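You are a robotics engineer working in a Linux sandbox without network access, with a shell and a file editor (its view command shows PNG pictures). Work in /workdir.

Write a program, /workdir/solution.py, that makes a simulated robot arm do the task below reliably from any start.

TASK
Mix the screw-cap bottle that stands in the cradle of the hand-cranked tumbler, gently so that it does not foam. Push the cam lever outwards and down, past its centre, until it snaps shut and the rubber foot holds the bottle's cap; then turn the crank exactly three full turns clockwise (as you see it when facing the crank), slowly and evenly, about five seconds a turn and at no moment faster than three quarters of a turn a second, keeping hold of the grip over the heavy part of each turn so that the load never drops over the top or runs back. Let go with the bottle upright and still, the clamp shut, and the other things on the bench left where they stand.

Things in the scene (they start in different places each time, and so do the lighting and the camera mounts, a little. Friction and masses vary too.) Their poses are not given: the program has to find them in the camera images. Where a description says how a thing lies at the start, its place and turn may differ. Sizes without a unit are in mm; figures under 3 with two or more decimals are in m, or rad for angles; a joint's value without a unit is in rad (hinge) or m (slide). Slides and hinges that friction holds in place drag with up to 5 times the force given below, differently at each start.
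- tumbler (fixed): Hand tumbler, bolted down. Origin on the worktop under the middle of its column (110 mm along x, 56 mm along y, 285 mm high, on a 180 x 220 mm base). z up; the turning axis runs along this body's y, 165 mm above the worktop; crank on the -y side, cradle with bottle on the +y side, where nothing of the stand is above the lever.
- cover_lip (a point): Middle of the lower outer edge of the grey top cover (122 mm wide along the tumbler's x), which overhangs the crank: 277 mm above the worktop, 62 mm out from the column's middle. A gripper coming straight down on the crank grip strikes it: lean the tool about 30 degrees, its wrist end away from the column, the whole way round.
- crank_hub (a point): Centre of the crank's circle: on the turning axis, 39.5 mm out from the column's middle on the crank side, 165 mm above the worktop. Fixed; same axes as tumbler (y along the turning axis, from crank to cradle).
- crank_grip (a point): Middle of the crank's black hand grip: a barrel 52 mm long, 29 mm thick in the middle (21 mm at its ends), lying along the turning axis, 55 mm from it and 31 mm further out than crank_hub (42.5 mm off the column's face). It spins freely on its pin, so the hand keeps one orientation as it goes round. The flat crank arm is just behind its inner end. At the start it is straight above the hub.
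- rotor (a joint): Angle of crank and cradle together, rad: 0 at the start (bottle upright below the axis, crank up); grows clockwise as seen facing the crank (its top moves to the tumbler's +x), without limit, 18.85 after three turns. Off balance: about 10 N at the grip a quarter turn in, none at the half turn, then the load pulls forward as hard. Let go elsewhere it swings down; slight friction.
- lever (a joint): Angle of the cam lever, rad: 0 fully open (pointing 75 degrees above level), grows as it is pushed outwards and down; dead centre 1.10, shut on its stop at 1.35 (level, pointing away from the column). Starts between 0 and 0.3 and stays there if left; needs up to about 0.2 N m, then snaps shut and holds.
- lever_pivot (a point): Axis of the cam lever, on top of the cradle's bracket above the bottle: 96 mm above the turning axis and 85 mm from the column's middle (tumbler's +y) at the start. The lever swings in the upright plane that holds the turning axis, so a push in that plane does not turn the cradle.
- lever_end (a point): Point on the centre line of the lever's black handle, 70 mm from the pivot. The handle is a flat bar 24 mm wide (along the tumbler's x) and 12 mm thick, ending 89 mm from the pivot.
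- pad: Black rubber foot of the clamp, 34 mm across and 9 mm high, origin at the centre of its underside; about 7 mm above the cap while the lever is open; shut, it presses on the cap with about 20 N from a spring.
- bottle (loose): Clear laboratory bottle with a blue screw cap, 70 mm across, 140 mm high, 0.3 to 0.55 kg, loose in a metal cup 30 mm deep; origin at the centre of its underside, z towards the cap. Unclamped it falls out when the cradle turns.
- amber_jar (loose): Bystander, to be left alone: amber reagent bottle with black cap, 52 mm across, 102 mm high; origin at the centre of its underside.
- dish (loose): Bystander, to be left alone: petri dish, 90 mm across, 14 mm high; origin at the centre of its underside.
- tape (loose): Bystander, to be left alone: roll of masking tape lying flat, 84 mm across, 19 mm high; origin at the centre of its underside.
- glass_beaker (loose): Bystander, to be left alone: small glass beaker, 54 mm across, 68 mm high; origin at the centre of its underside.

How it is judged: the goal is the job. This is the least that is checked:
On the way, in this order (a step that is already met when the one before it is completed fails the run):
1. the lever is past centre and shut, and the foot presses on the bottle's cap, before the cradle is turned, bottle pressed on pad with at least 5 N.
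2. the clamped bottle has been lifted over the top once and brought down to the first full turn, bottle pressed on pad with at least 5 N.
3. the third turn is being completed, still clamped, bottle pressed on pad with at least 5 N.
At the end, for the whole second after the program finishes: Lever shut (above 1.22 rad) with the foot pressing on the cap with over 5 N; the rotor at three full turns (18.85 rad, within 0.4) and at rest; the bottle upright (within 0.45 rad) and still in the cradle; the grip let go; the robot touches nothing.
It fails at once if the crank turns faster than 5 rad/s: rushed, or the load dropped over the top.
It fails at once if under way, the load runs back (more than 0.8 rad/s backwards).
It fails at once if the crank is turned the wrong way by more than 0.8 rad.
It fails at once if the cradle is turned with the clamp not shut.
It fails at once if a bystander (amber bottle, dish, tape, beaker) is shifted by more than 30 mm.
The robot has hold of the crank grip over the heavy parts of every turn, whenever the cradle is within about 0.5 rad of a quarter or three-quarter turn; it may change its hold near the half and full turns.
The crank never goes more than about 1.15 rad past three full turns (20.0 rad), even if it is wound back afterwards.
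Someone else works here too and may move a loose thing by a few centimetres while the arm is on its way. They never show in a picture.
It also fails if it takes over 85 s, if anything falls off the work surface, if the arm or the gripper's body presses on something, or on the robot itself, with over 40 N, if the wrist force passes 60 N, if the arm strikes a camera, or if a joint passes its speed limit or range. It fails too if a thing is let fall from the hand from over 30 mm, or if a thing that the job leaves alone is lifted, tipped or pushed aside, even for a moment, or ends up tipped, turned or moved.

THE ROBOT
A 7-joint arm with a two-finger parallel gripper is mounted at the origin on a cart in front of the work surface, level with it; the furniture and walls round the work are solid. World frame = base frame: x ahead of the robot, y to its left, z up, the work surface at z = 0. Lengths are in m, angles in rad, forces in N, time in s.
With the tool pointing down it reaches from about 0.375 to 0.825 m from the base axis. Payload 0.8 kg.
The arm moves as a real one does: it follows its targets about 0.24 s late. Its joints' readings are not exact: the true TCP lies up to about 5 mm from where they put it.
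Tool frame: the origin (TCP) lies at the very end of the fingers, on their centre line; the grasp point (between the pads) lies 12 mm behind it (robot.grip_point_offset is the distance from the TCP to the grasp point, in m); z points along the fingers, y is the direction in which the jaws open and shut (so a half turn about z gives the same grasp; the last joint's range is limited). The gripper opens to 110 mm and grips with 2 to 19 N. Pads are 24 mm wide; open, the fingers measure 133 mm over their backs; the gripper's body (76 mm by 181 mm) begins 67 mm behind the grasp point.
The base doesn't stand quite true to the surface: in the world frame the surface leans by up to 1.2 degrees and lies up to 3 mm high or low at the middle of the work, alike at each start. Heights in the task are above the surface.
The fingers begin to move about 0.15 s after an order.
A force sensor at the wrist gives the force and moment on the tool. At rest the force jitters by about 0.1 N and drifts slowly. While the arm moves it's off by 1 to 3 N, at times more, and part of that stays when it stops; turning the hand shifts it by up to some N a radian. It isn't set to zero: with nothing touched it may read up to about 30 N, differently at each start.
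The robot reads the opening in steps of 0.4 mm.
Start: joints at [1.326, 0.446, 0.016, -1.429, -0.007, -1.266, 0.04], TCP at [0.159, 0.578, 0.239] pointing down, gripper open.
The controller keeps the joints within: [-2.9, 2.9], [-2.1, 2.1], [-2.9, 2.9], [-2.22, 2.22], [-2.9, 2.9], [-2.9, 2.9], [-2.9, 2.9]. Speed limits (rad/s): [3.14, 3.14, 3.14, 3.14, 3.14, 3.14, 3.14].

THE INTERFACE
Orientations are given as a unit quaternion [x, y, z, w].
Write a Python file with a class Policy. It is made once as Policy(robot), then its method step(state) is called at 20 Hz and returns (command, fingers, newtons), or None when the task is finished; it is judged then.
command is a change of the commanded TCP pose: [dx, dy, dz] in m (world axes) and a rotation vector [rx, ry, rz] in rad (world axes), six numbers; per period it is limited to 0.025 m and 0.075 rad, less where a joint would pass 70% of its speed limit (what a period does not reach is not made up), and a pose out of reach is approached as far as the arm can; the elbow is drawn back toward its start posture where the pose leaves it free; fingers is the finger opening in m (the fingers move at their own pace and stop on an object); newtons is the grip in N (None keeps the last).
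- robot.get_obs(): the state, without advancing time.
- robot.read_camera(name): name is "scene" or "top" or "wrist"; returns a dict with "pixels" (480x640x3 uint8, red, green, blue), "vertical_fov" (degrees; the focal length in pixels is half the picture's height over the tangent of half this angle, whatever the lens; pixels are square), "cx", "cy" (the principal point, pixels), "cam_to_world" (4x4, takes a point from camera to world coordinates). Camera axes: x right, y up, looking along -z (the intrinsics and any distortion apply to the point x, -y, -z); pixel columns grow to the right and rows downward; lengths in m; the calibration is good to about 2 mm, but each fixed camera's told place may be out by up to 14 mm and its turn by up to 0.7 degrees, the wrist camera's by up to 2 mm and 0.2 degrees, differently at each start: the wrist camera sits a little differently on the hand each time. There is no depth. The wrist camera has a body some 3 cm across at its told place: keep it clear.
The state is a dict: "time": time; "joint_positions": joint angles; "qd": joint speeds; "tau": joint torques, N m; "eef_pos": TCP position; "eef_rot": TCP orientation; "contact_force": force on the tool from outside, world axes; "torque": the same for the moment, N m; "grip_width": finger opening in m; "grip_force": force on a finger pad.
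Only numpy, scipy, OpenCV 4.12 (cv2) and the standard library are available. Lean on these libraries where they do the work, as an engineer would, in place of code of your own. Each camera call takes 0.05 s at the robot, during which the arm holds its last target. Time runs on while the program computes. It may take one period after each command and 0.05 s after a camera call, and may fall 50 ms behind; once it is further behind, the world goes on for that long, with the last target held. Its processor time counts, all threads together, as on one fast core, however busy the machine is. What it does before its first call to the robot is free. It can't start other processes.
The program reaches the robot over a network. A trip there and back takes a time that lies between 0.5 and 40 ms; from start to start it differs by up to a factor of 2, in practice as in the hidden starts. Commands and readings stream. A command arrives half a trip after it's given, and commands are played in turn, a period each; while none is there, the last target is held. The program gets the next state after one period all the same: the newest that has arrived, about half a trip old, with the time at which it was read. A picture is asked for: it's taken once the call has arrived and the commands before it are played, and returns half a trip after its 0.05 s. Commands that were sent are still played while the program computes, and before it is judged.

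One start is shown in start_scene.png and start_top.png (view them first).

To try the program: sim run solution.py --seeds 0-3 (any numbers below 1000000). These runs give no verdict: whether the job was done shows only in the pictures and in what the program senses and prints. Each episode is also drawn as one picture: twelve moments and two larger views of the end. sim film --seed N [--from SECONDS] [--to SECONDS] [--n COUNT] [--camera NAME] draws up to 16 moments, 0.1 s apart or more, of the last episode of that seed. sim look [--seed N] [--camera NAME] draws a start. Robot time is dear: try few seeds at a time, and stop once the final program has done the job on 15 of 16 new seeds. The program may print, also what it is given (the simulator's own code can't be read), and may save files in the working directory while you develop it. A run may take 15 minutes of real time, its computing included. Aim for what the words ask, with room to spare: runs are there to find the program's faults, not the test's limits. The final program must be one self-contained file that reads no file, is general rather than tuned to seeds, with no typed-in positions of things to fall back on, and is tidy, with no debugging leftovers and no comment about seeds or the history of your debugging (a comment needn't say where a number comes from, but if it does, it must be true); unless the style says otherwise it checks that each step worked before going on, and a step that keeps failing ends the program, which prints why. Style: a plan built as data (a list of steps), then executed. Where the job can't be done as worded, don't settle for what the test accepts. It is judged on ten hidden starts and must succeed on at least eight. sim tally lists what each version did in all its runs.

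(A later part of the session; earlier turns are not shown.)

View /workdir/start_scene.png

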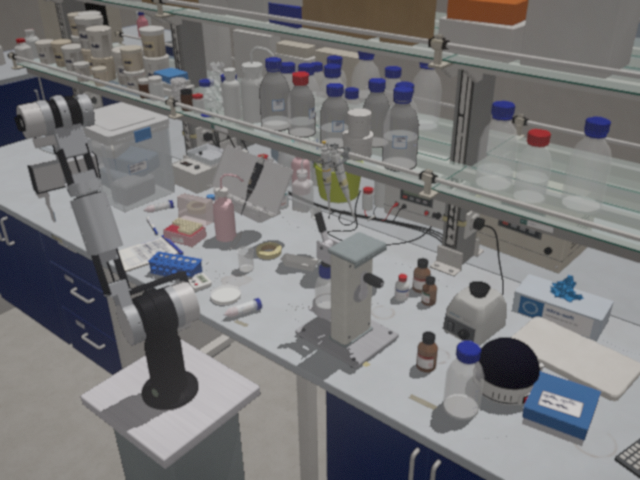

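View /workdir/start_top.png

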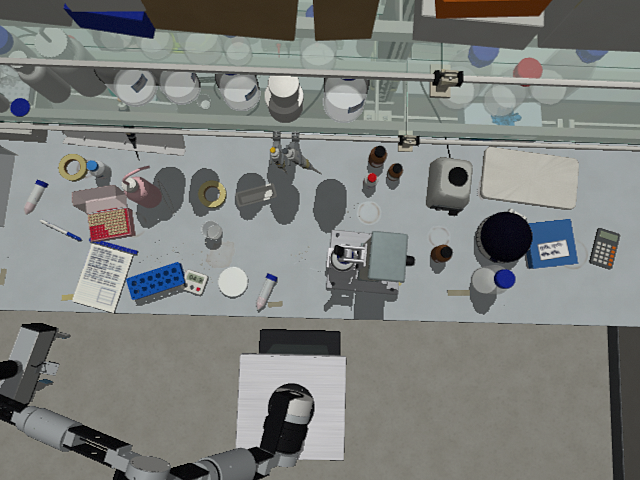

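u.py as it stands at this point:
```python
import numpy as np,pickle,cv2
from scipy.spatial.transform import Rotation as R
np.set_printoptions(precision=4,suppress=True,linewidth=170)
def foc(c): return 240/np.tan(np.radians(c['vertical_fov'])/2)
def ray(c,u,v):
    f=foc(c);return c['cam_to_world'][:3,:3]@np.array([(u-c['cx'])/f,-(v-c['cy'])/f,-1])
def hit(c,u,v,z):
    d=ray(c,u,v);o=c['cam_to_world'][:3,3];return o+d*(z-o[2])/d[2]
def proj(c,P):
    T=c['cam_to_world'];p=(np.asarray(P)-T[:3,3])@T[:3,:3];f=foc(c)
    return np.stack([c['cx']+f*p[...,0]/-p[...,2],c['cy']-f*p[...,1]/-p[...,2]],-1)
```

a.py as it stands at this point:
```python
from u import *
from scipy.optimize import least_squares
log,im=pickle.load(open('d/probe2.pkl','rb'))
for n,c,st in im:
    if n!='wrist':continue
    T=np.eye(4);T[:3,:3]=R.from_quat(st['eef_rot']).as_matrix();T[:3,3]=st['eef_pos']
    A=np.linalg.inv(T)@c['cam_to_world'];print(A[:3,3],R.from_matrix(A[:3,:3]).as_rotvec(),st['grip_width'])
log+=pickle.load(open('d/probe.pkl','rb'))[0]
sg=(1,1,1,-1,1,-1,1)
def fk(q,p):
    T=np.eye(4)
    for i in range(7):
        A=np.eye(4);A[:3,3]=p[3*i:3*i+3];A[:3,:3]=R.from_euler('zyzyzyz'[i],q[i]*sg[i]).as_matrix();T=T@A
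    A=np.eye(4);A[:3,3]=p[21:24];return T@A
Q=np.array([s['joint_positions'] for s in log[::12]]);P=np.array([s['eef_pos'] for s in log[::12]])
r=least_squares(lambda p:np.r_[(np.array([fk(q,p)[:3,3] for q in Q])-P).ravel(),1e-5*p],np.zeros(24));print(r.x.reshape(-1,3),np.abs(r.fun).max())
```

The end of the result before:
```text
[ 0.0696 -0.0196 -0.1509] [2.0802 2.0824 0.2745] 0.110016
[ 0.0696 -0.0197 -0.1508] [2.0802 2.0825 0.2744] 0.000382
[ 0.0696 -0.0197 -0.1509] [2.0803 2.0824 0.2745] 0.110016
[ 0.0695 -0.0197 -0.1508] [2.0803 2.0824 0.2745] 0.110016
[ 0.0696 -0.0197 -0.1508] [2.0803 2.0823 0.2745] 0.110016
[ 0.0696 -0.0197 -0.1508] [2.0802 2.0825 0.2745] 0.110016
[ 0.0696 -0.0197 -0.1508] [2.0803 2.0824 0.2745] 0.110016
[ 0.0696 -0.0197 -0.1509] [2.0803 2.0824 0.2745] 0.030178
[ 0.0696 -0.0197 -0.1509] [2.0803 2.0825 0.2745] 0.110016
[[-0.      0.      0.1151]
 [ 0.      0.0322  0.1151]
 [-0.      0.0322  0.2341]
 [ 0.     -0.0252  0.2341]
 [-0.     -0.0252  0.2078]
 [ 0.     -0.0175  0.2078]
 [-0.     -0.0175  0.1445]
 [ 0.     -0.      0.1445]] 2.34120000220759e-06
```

```bash
cd /workdir; cat > a.py <<'E'
from u import *
from scipy.optimize import least_squares
from scipy.ndimage import map_coordinates
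log,im=pickle.load(open('d/probe2.pkl','rb'))
V=[im[k][1] for k in (0,1,2,3,4,5,6,9)]
def tri(obs):
    A=np.zeros((3,3));b=np.zeros(3)
    for k,u,v in obs:
        c=im[k][1];d=ray(c,u/2-.25,v/2-.25);d/=np.linalg.norm(d);M=np.eye(3)-np.outer(d,d);A+=M;b+=M@c['cam_to_world'][:3,3]
    p=np.linalg.solve(A,b);return p,[ (proj(im[k][1],p)*2+.5-[u,v]).round(1) for k,u,v in obs]
print(tri([(5,517,164),(6,504,187),(4,525,55),(7,501,288)]))
print(tri([(5,801,160),(6,820,183),(4,784,52),(7,822,283)]))
print(tri([(0,566,447),(1,552,406),(2,484,268)]))
print(tri([(0,765,444),(1,772,403),(2,661,402)]))
print(tri([(5,659,350),(6,661,427),(4,657,51)]))
import itertools
sph=np.array([p for p in itertools.product([-1,-.5,0,.5,1],repeat=3) if max(map(abs,p))==1]);sph/=np.linalg.norm(sph,axis=1)[:,None]
def box(lo,hi,r):
    c=np.array(list(itertools.product(*zip(np.array(lo)+r,np.array(hi)-r))));return (c[:,None]+r*sph).reshape(-1,3)
def parts(p):
    y1,z1,r,r0,rl,gl=p[7:]
    cov=np.vstack([box([-61,-62,z1-10],[61,y1,z1],r),box([-61,-62,277],[61,-58,z1-2],1)])
    a=np.linspace(0,2*np.pi,32,endpoint=False);t=np.linspace(-1,1,9)
    g=np.array([[(14.5-4*abs(s)**gl)*np.cos(b),-70.5+26*s,220+(14.5-4*abs(s)**gl)*np.sin(b)] for s in t for b in a])
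    h=R.from_euler('x',np.radians(75)-p[6]).apply(box([-12,r0,-6],[12,89,6],rl))+[0,85,261]
    return [R.from_rotvec(p[3:6]).apply(x/1000)+p[:3] for x in (cov,g,h)]
def hull(c,P):
    uv=proj(c,P);return cv2.convexHull(uv.astype(np.float32),returnPoints=False).ravel(),uv
p=np.array([.468,-.142,0,0,0,-.43,.2,34,289,3,40,2,2])
G=[np.log(cv2.GaussianBlur(c['pixels'].astype(np.float32).mean(2),(0,0),.7)+25) for c in V]
for reach in (16,10,6,4,3,3,2,2):
    M=[];Ps=parts(p)
    for vi,c in enumerate(V):
        H=[hull(c,P) for P in Ps]
        for k,(ix,uv) in enumerate(H):
            poly=uv[ix];nx=np.roll(poly,-1,0);L=np.linalg.norm(nx-poly,axis=1);cum=np.r_[0,np.cumsum(L)]
            s=np.arange(0,cum[-1],4 if k else 8);j=np.searchsorted(cum,s,'right')-1;w=(s-cum[j])/L[j]
            q=poly[j]+(nx-poly)[j]*w[:,None];n=((nx-poly)/L[:,None])[j][:,::-1]*[1,-1]
            ok=(q[:,1]>8)&(q[:,1]<420)
            if k==1: ok&=np.array([cv2.pointPolygonTest(H[0][1][H[0][0]].astype(np.float32),tuple(x),True)<-3 for x in q])
            o=np.arange(-reach,reach+.1,.25);S=q[:,None]+n[:,None]*o[:,None]
            I=map_coordinates(G[vi],[S[...,1],S[...,0]],order=1);I=np.exp(I);d=(I[:,4:]-I[:,:-4]);o=o[2:-2]
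            if k==0:d=abs(d)
            b=d.argmax(1);ok&=(d.max(1)>4)&(b>0)&(b<len(o)-1)
            M.append((vi,k,ix[j][ok],np.roll(ix,-1)[j][ok],w[ok,None],n[ok],(q+n*o[b][:,None])[ok]))
    def res(p,sep=False):
        Ps=parts(p);r=[((proj(V[vi],Ps[k][a])*(1-w)+proj(V[vi],Ps[k][b])*w-t)*n).sum(1) for vi,k,a,b,w,n,t in M]
        return r if sep else np.concatenate(r)
    r=least_squares(res,p,loss='cauchy',f_scale=max(.5,reach/5),x_scale='jac');p=r.x;print(p,np.median(abs(r.fun)))
for m,r in zip(M,res(p,1)):
    if len(r):print(m[:2],len(r),np.median(r).round(2),np.median(abs(r)).round(2))
I=[]
for c in V:
    i=cv2.resize(c['pixels'][:,120:520,::-1],None,fx=1.25,fy=1.25)
    for P in parts(p):
        ix,uv=hull(c,P);cv2.polylines(i,[np.int32(((uv[ix]-[120,0]+.5)*1.25-.5)*16)],True,(0,255,0),1,cv2.LINE_AA,4)
    I.append(i)
cv2.imwrite('m.png',np.vstack([np.hstack(I[:4]),np.hstack(I[4:])]))
E
python3 a.py
```

View /workdir/m.png

```text
(array([ 0.5118, -0.2661,  0.0166]), [array([0.6, 0. ]), array([-0.9,  0.6]), array([ 0.8, -0. ]), array([-0.7, -0.6])])
(array([ 0.3759, -0.2049,  0.0165]), [array([-2.3,  0. ]), array([-3.9,  0.5]), array([ 7.7, -1.4]), array([-2.8,  0.5])])
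(array([ 0.5888, -0.0991, -0.0012]), [array([-0. , -0.3]), array([-0.2,  1. ]), array([ 0.7, -0.4])])
(array([ 0.4513, -0.048 ,  0.0476]), [array([-1. ,  1.3]), array([-0.4, -2.1]), array([0.8, 1.4])])
(array([ 0.4356, -0.2552,  0.2161]), [array([-0.5,  0. ]), array([-1.3,  0. ]), array([ 1.5, -0. ])])
[   0.4734   -0.1393    0.0074    0.0482   -0.0281   -0.4459    0.3976   41.1561  269.9183  -12.0715   33.8242    2.6107 1122.9065] 5.268153876429766
[   0.4793   -0.1524    0.0156    0.0298   -0.0751   -0.4391    1.0709   49.8735  265.3713  -10.5257   30.8425   -4.7279 1122.9065] 2.834348471345301
[   0.4792   -0.1543    0.0143    0.025    -0.0766   -0.4363    1.0407   49.0929  267.9891  -10.2341   34.4072   -4.9468 1122.9065] 1.8471547960804724
[   0.4765   -0.152     0.0139    0.0349   -0.0641   -0.4301    1.0615   49.7613  268.7447   -9.9496   36.0592   -5.1224 1122.9065] 1.0386613689785849
[   0.4762   -0.1507    0.0134    0.0389   -0.0612   -0.4287    1.0665   49.4249  269.1968   -9.8955   35.9697   -5.1404 1122.9065] 0.7789466162396735
[   0.4745   -0.1486    0.0141    0.0472   -0.053    -0.4243    1.1059   50.0072  268.7049   -9.7482   36.6057   -5.2605 1122.9065] 0.8343271618540642
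[   0.474    -0.1474    0.0132    0.0504   -0.05     -0.4236    1.0827   49.5513  269.4906   -9.7452   35.6713   -5.0869 1122.9065] 0.4876368177003065
[   0.4732   -0.1469    0.0135    0.0526   -0.0465   -0.4225    1.0886   49.804   269.3465   -9.6787   35.9447   -5.1529 1122.9065] 0.4961799659910544
(0, 0) 27 0.12 0.62
(0, 2) 3 -0.55 0.96
(1, 0) 20 0.38 0.6
(1, 2) 3 0.42 0.42
(2, 0) 8 -0.24 0.4
(2, 2) 6 -0.17 0.39
(3, 0) 17 -0.36 0.36
(3, 2) 7 0.07 0.52
(4, 0) 42 -0.02 0.42
(4, 1) 7 0.07 0.32
(4, 2) 7 -0.11 0.21
(5, 0) 29 -0.17 0.65
(5, 2) 5 0.53 0.68
(6, 0) 11 0.22 0.51
(6, 1) 1 0.04 0.04
(7, 0) 8 0.34 0.34
(7, 1) 2 0.01 0.14
```

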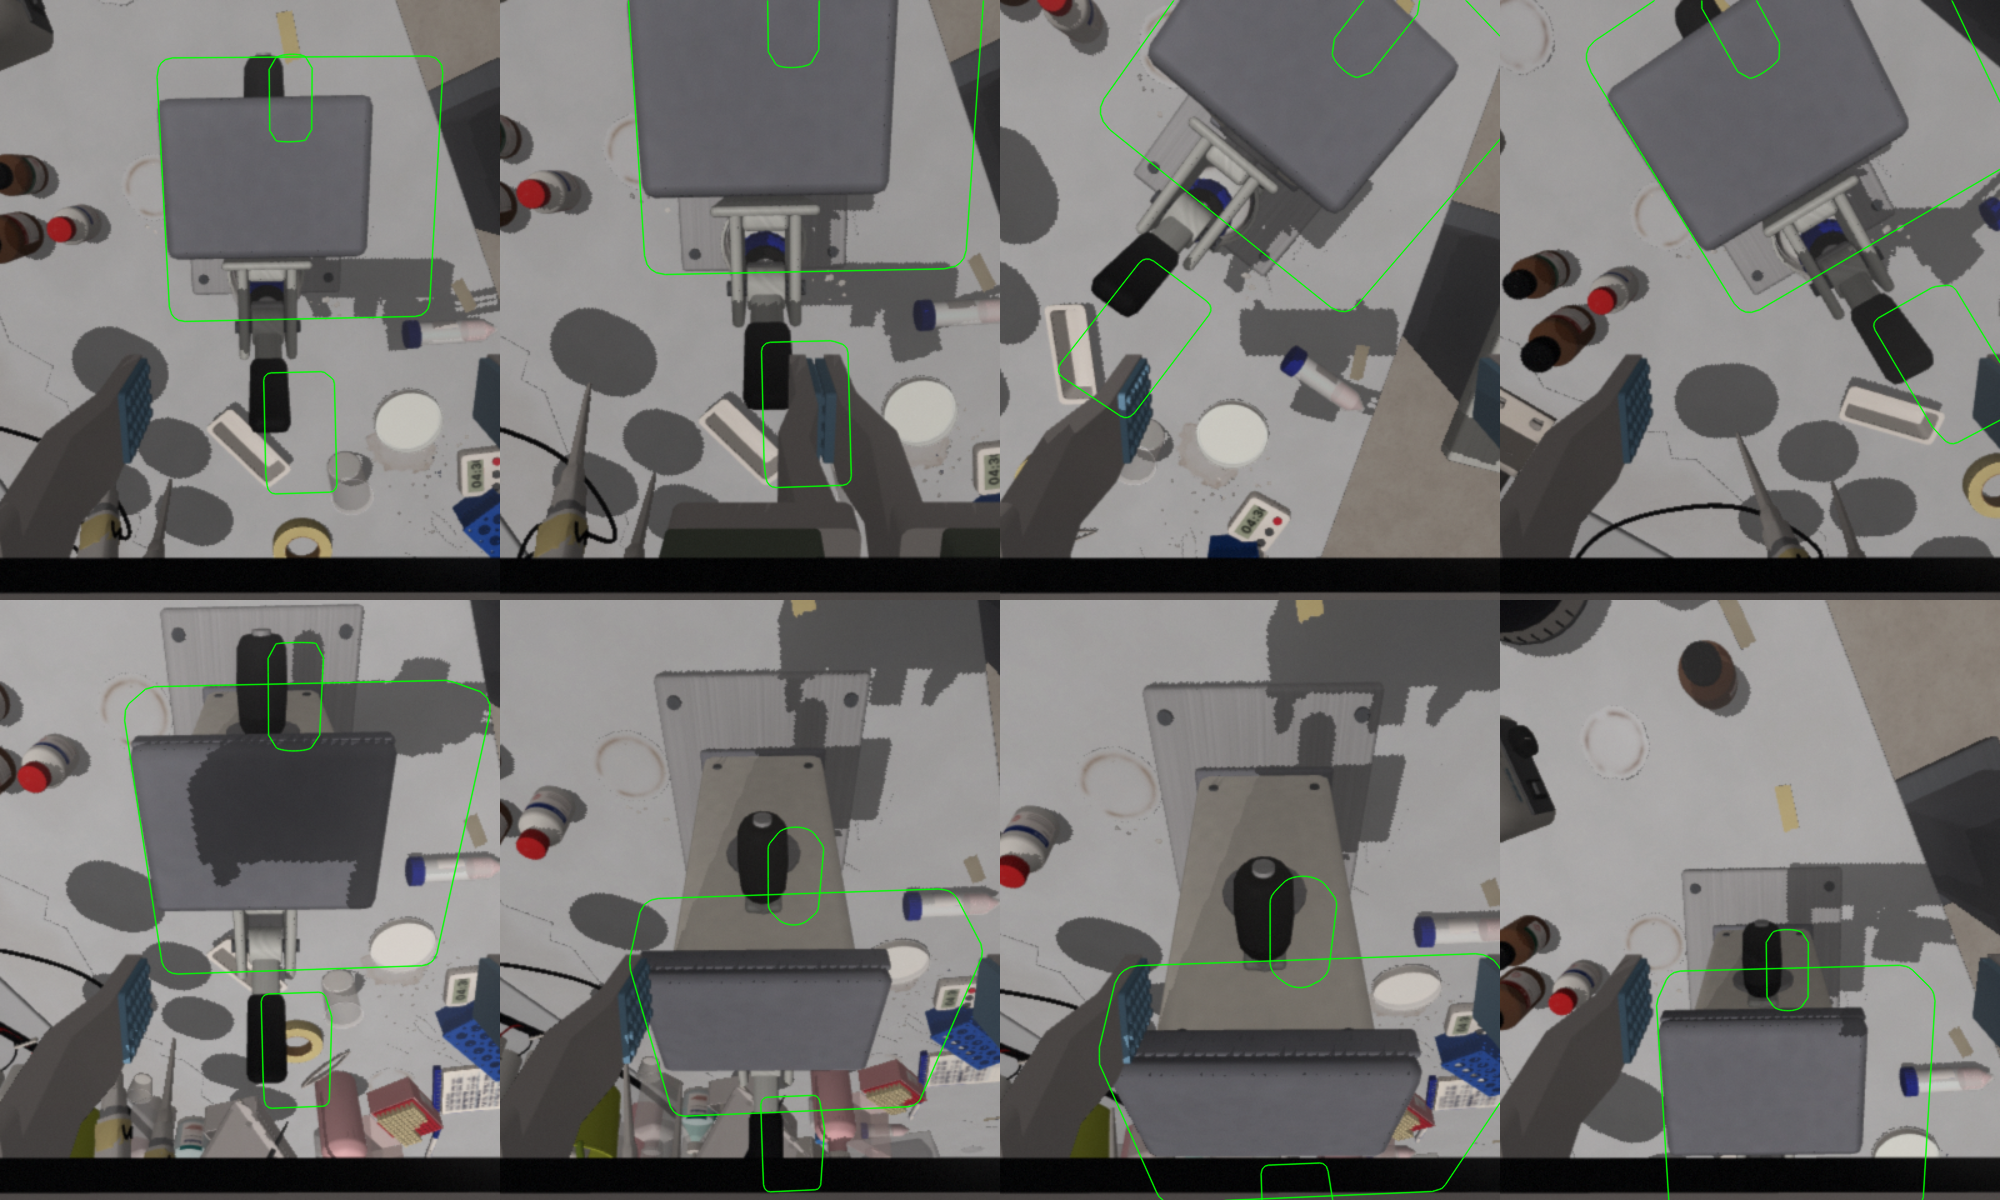

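```bash
cd /workdir; sed -i 's/^p=np.array.*/p=np.array([.476,-.166,-.002,0,0,-.425,.2,32,291,3,45,2,2])/; s/x_scale=.jac.)/x_scale="jac",bounds=([-9]*7+[20,283,.5,30,.3,1],[9]*7+[45,300,4.9,60,5,4]))/; s/in (16,10,6,4,3,3,2,2)/in (10,8,6,4,3,3,2,2)/' a.py; python3 a.py
```

View /workdir/m.png

```text
(array([ 0.5118, -0.2661,  0.0166]), [array([0.6, 0. ]), array([-0.9,  0.6]), array([ 0.8, -0. ]), array([-0.7, -0.6])])
(array([ 0.3759, -0.2049,  0.0165]), [array([-2.3,  0. ]), array([-3.9,  0.5]), array([ 7.7, -1.4]), array([-2.8,  0.5])])
(array([ 0.5888, -0.0991, -0.0012]), [array([-0. , -0.3]), array([-0.2,  1. ]), array([ 0.7, -0.4])])
(array([ 0.4513, -0.048 ,  0.0476]), [array([-1. ,  1.3]), array([-0.4, -2.1]), array([0.8, 1.4])])
(array([ 0.4356, -0.2552,  0.2161]), [array([-0.5,  0. ]), array([-1.3,  0. ]), array([ 1.5, -0. ])])
[  0.4734  -0.1681  -0.004   -0.0118   0.0073  -0.4202   0.1493  30.7529 298.2117   4.9     41.1619   5.       4.    ] 0.5769643385645253
[  0.4732  -0.1673  -0.004   -0.0094   0.0089  -0.4189   0.141   30.5167 298.0523   4.9     36.2363   5.       4.    ] 0.5779297310692374
[  0.4731  -0.167   -0.0039  -0.0082   0.0096  -0.4183   0.1407  30.0307 298.254    4.9     35.6371   5.       4.    ] 0.5112615445751859
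[  0.4732  -0.1667  -0.0038  -0.0069   0.0094  -0.4183   0.1399  29.6844 298.0905   4.5206  35.61     5.       4.    ] 0.48923834056423743
[  0.4731  -0.1666  -0.0038  -0.0066   0.01    -0.4181   0.1398  29.6091 298.2738   4.623   35.5322   5.       4.    ] 0.48980448451172065
[  0.4732  -0.1665  -0.0038  -0.0062   0.0096  -0.4182   0.1398  29.6184 298.2575   4.6652  35.519    5.       4.    ] 0.49057779678449215
[  0.4733  -0.1664  -0.0037  -0.0056   0.0096  -0.4184   0.1408  29.5567 298.1114   4.4033  35.4325   5.       4.    ] 0.35020735824111493
[  0.4734  -0.1665  -0.0037  -0.0061   0.009   -0.4186   0.1412  29.5242 298.1328   4.3659  35.4185   5.       4.    ] 0.27629166970405994
(0, 0) 69 0.23 0.48
(0, 1) 21 0.02 0.47
(0, 2) 43 0.01 0.25
(1, 0) 56 0.26 0.28
(1, 2) 41 0.02 0.24
(2, 0) 20 -0.03 0.04
(2, 2) 20 -0.45 0.87
(3, 0) 55 -0.26 0.49
(3, 1) 2 -1.09 1.09
(3, 2) 34 -0.03 0.47
(4, 0) 77 0.01 0.27
(4, 1) 45 0.03 0.46
(4, 2) 49 -0.03 0.25
(5, 0) 61 -0.02 0.26
(5, 1) 47 0.25 0.53
(5, 2) 6 0.27 0.27
(6, 0) 34 0.02 0.63
(6, 1) 49 0.24 0.53
(7, 0) 40 -0.02 0.26
(7, 1) 41 0.27 0.48
```

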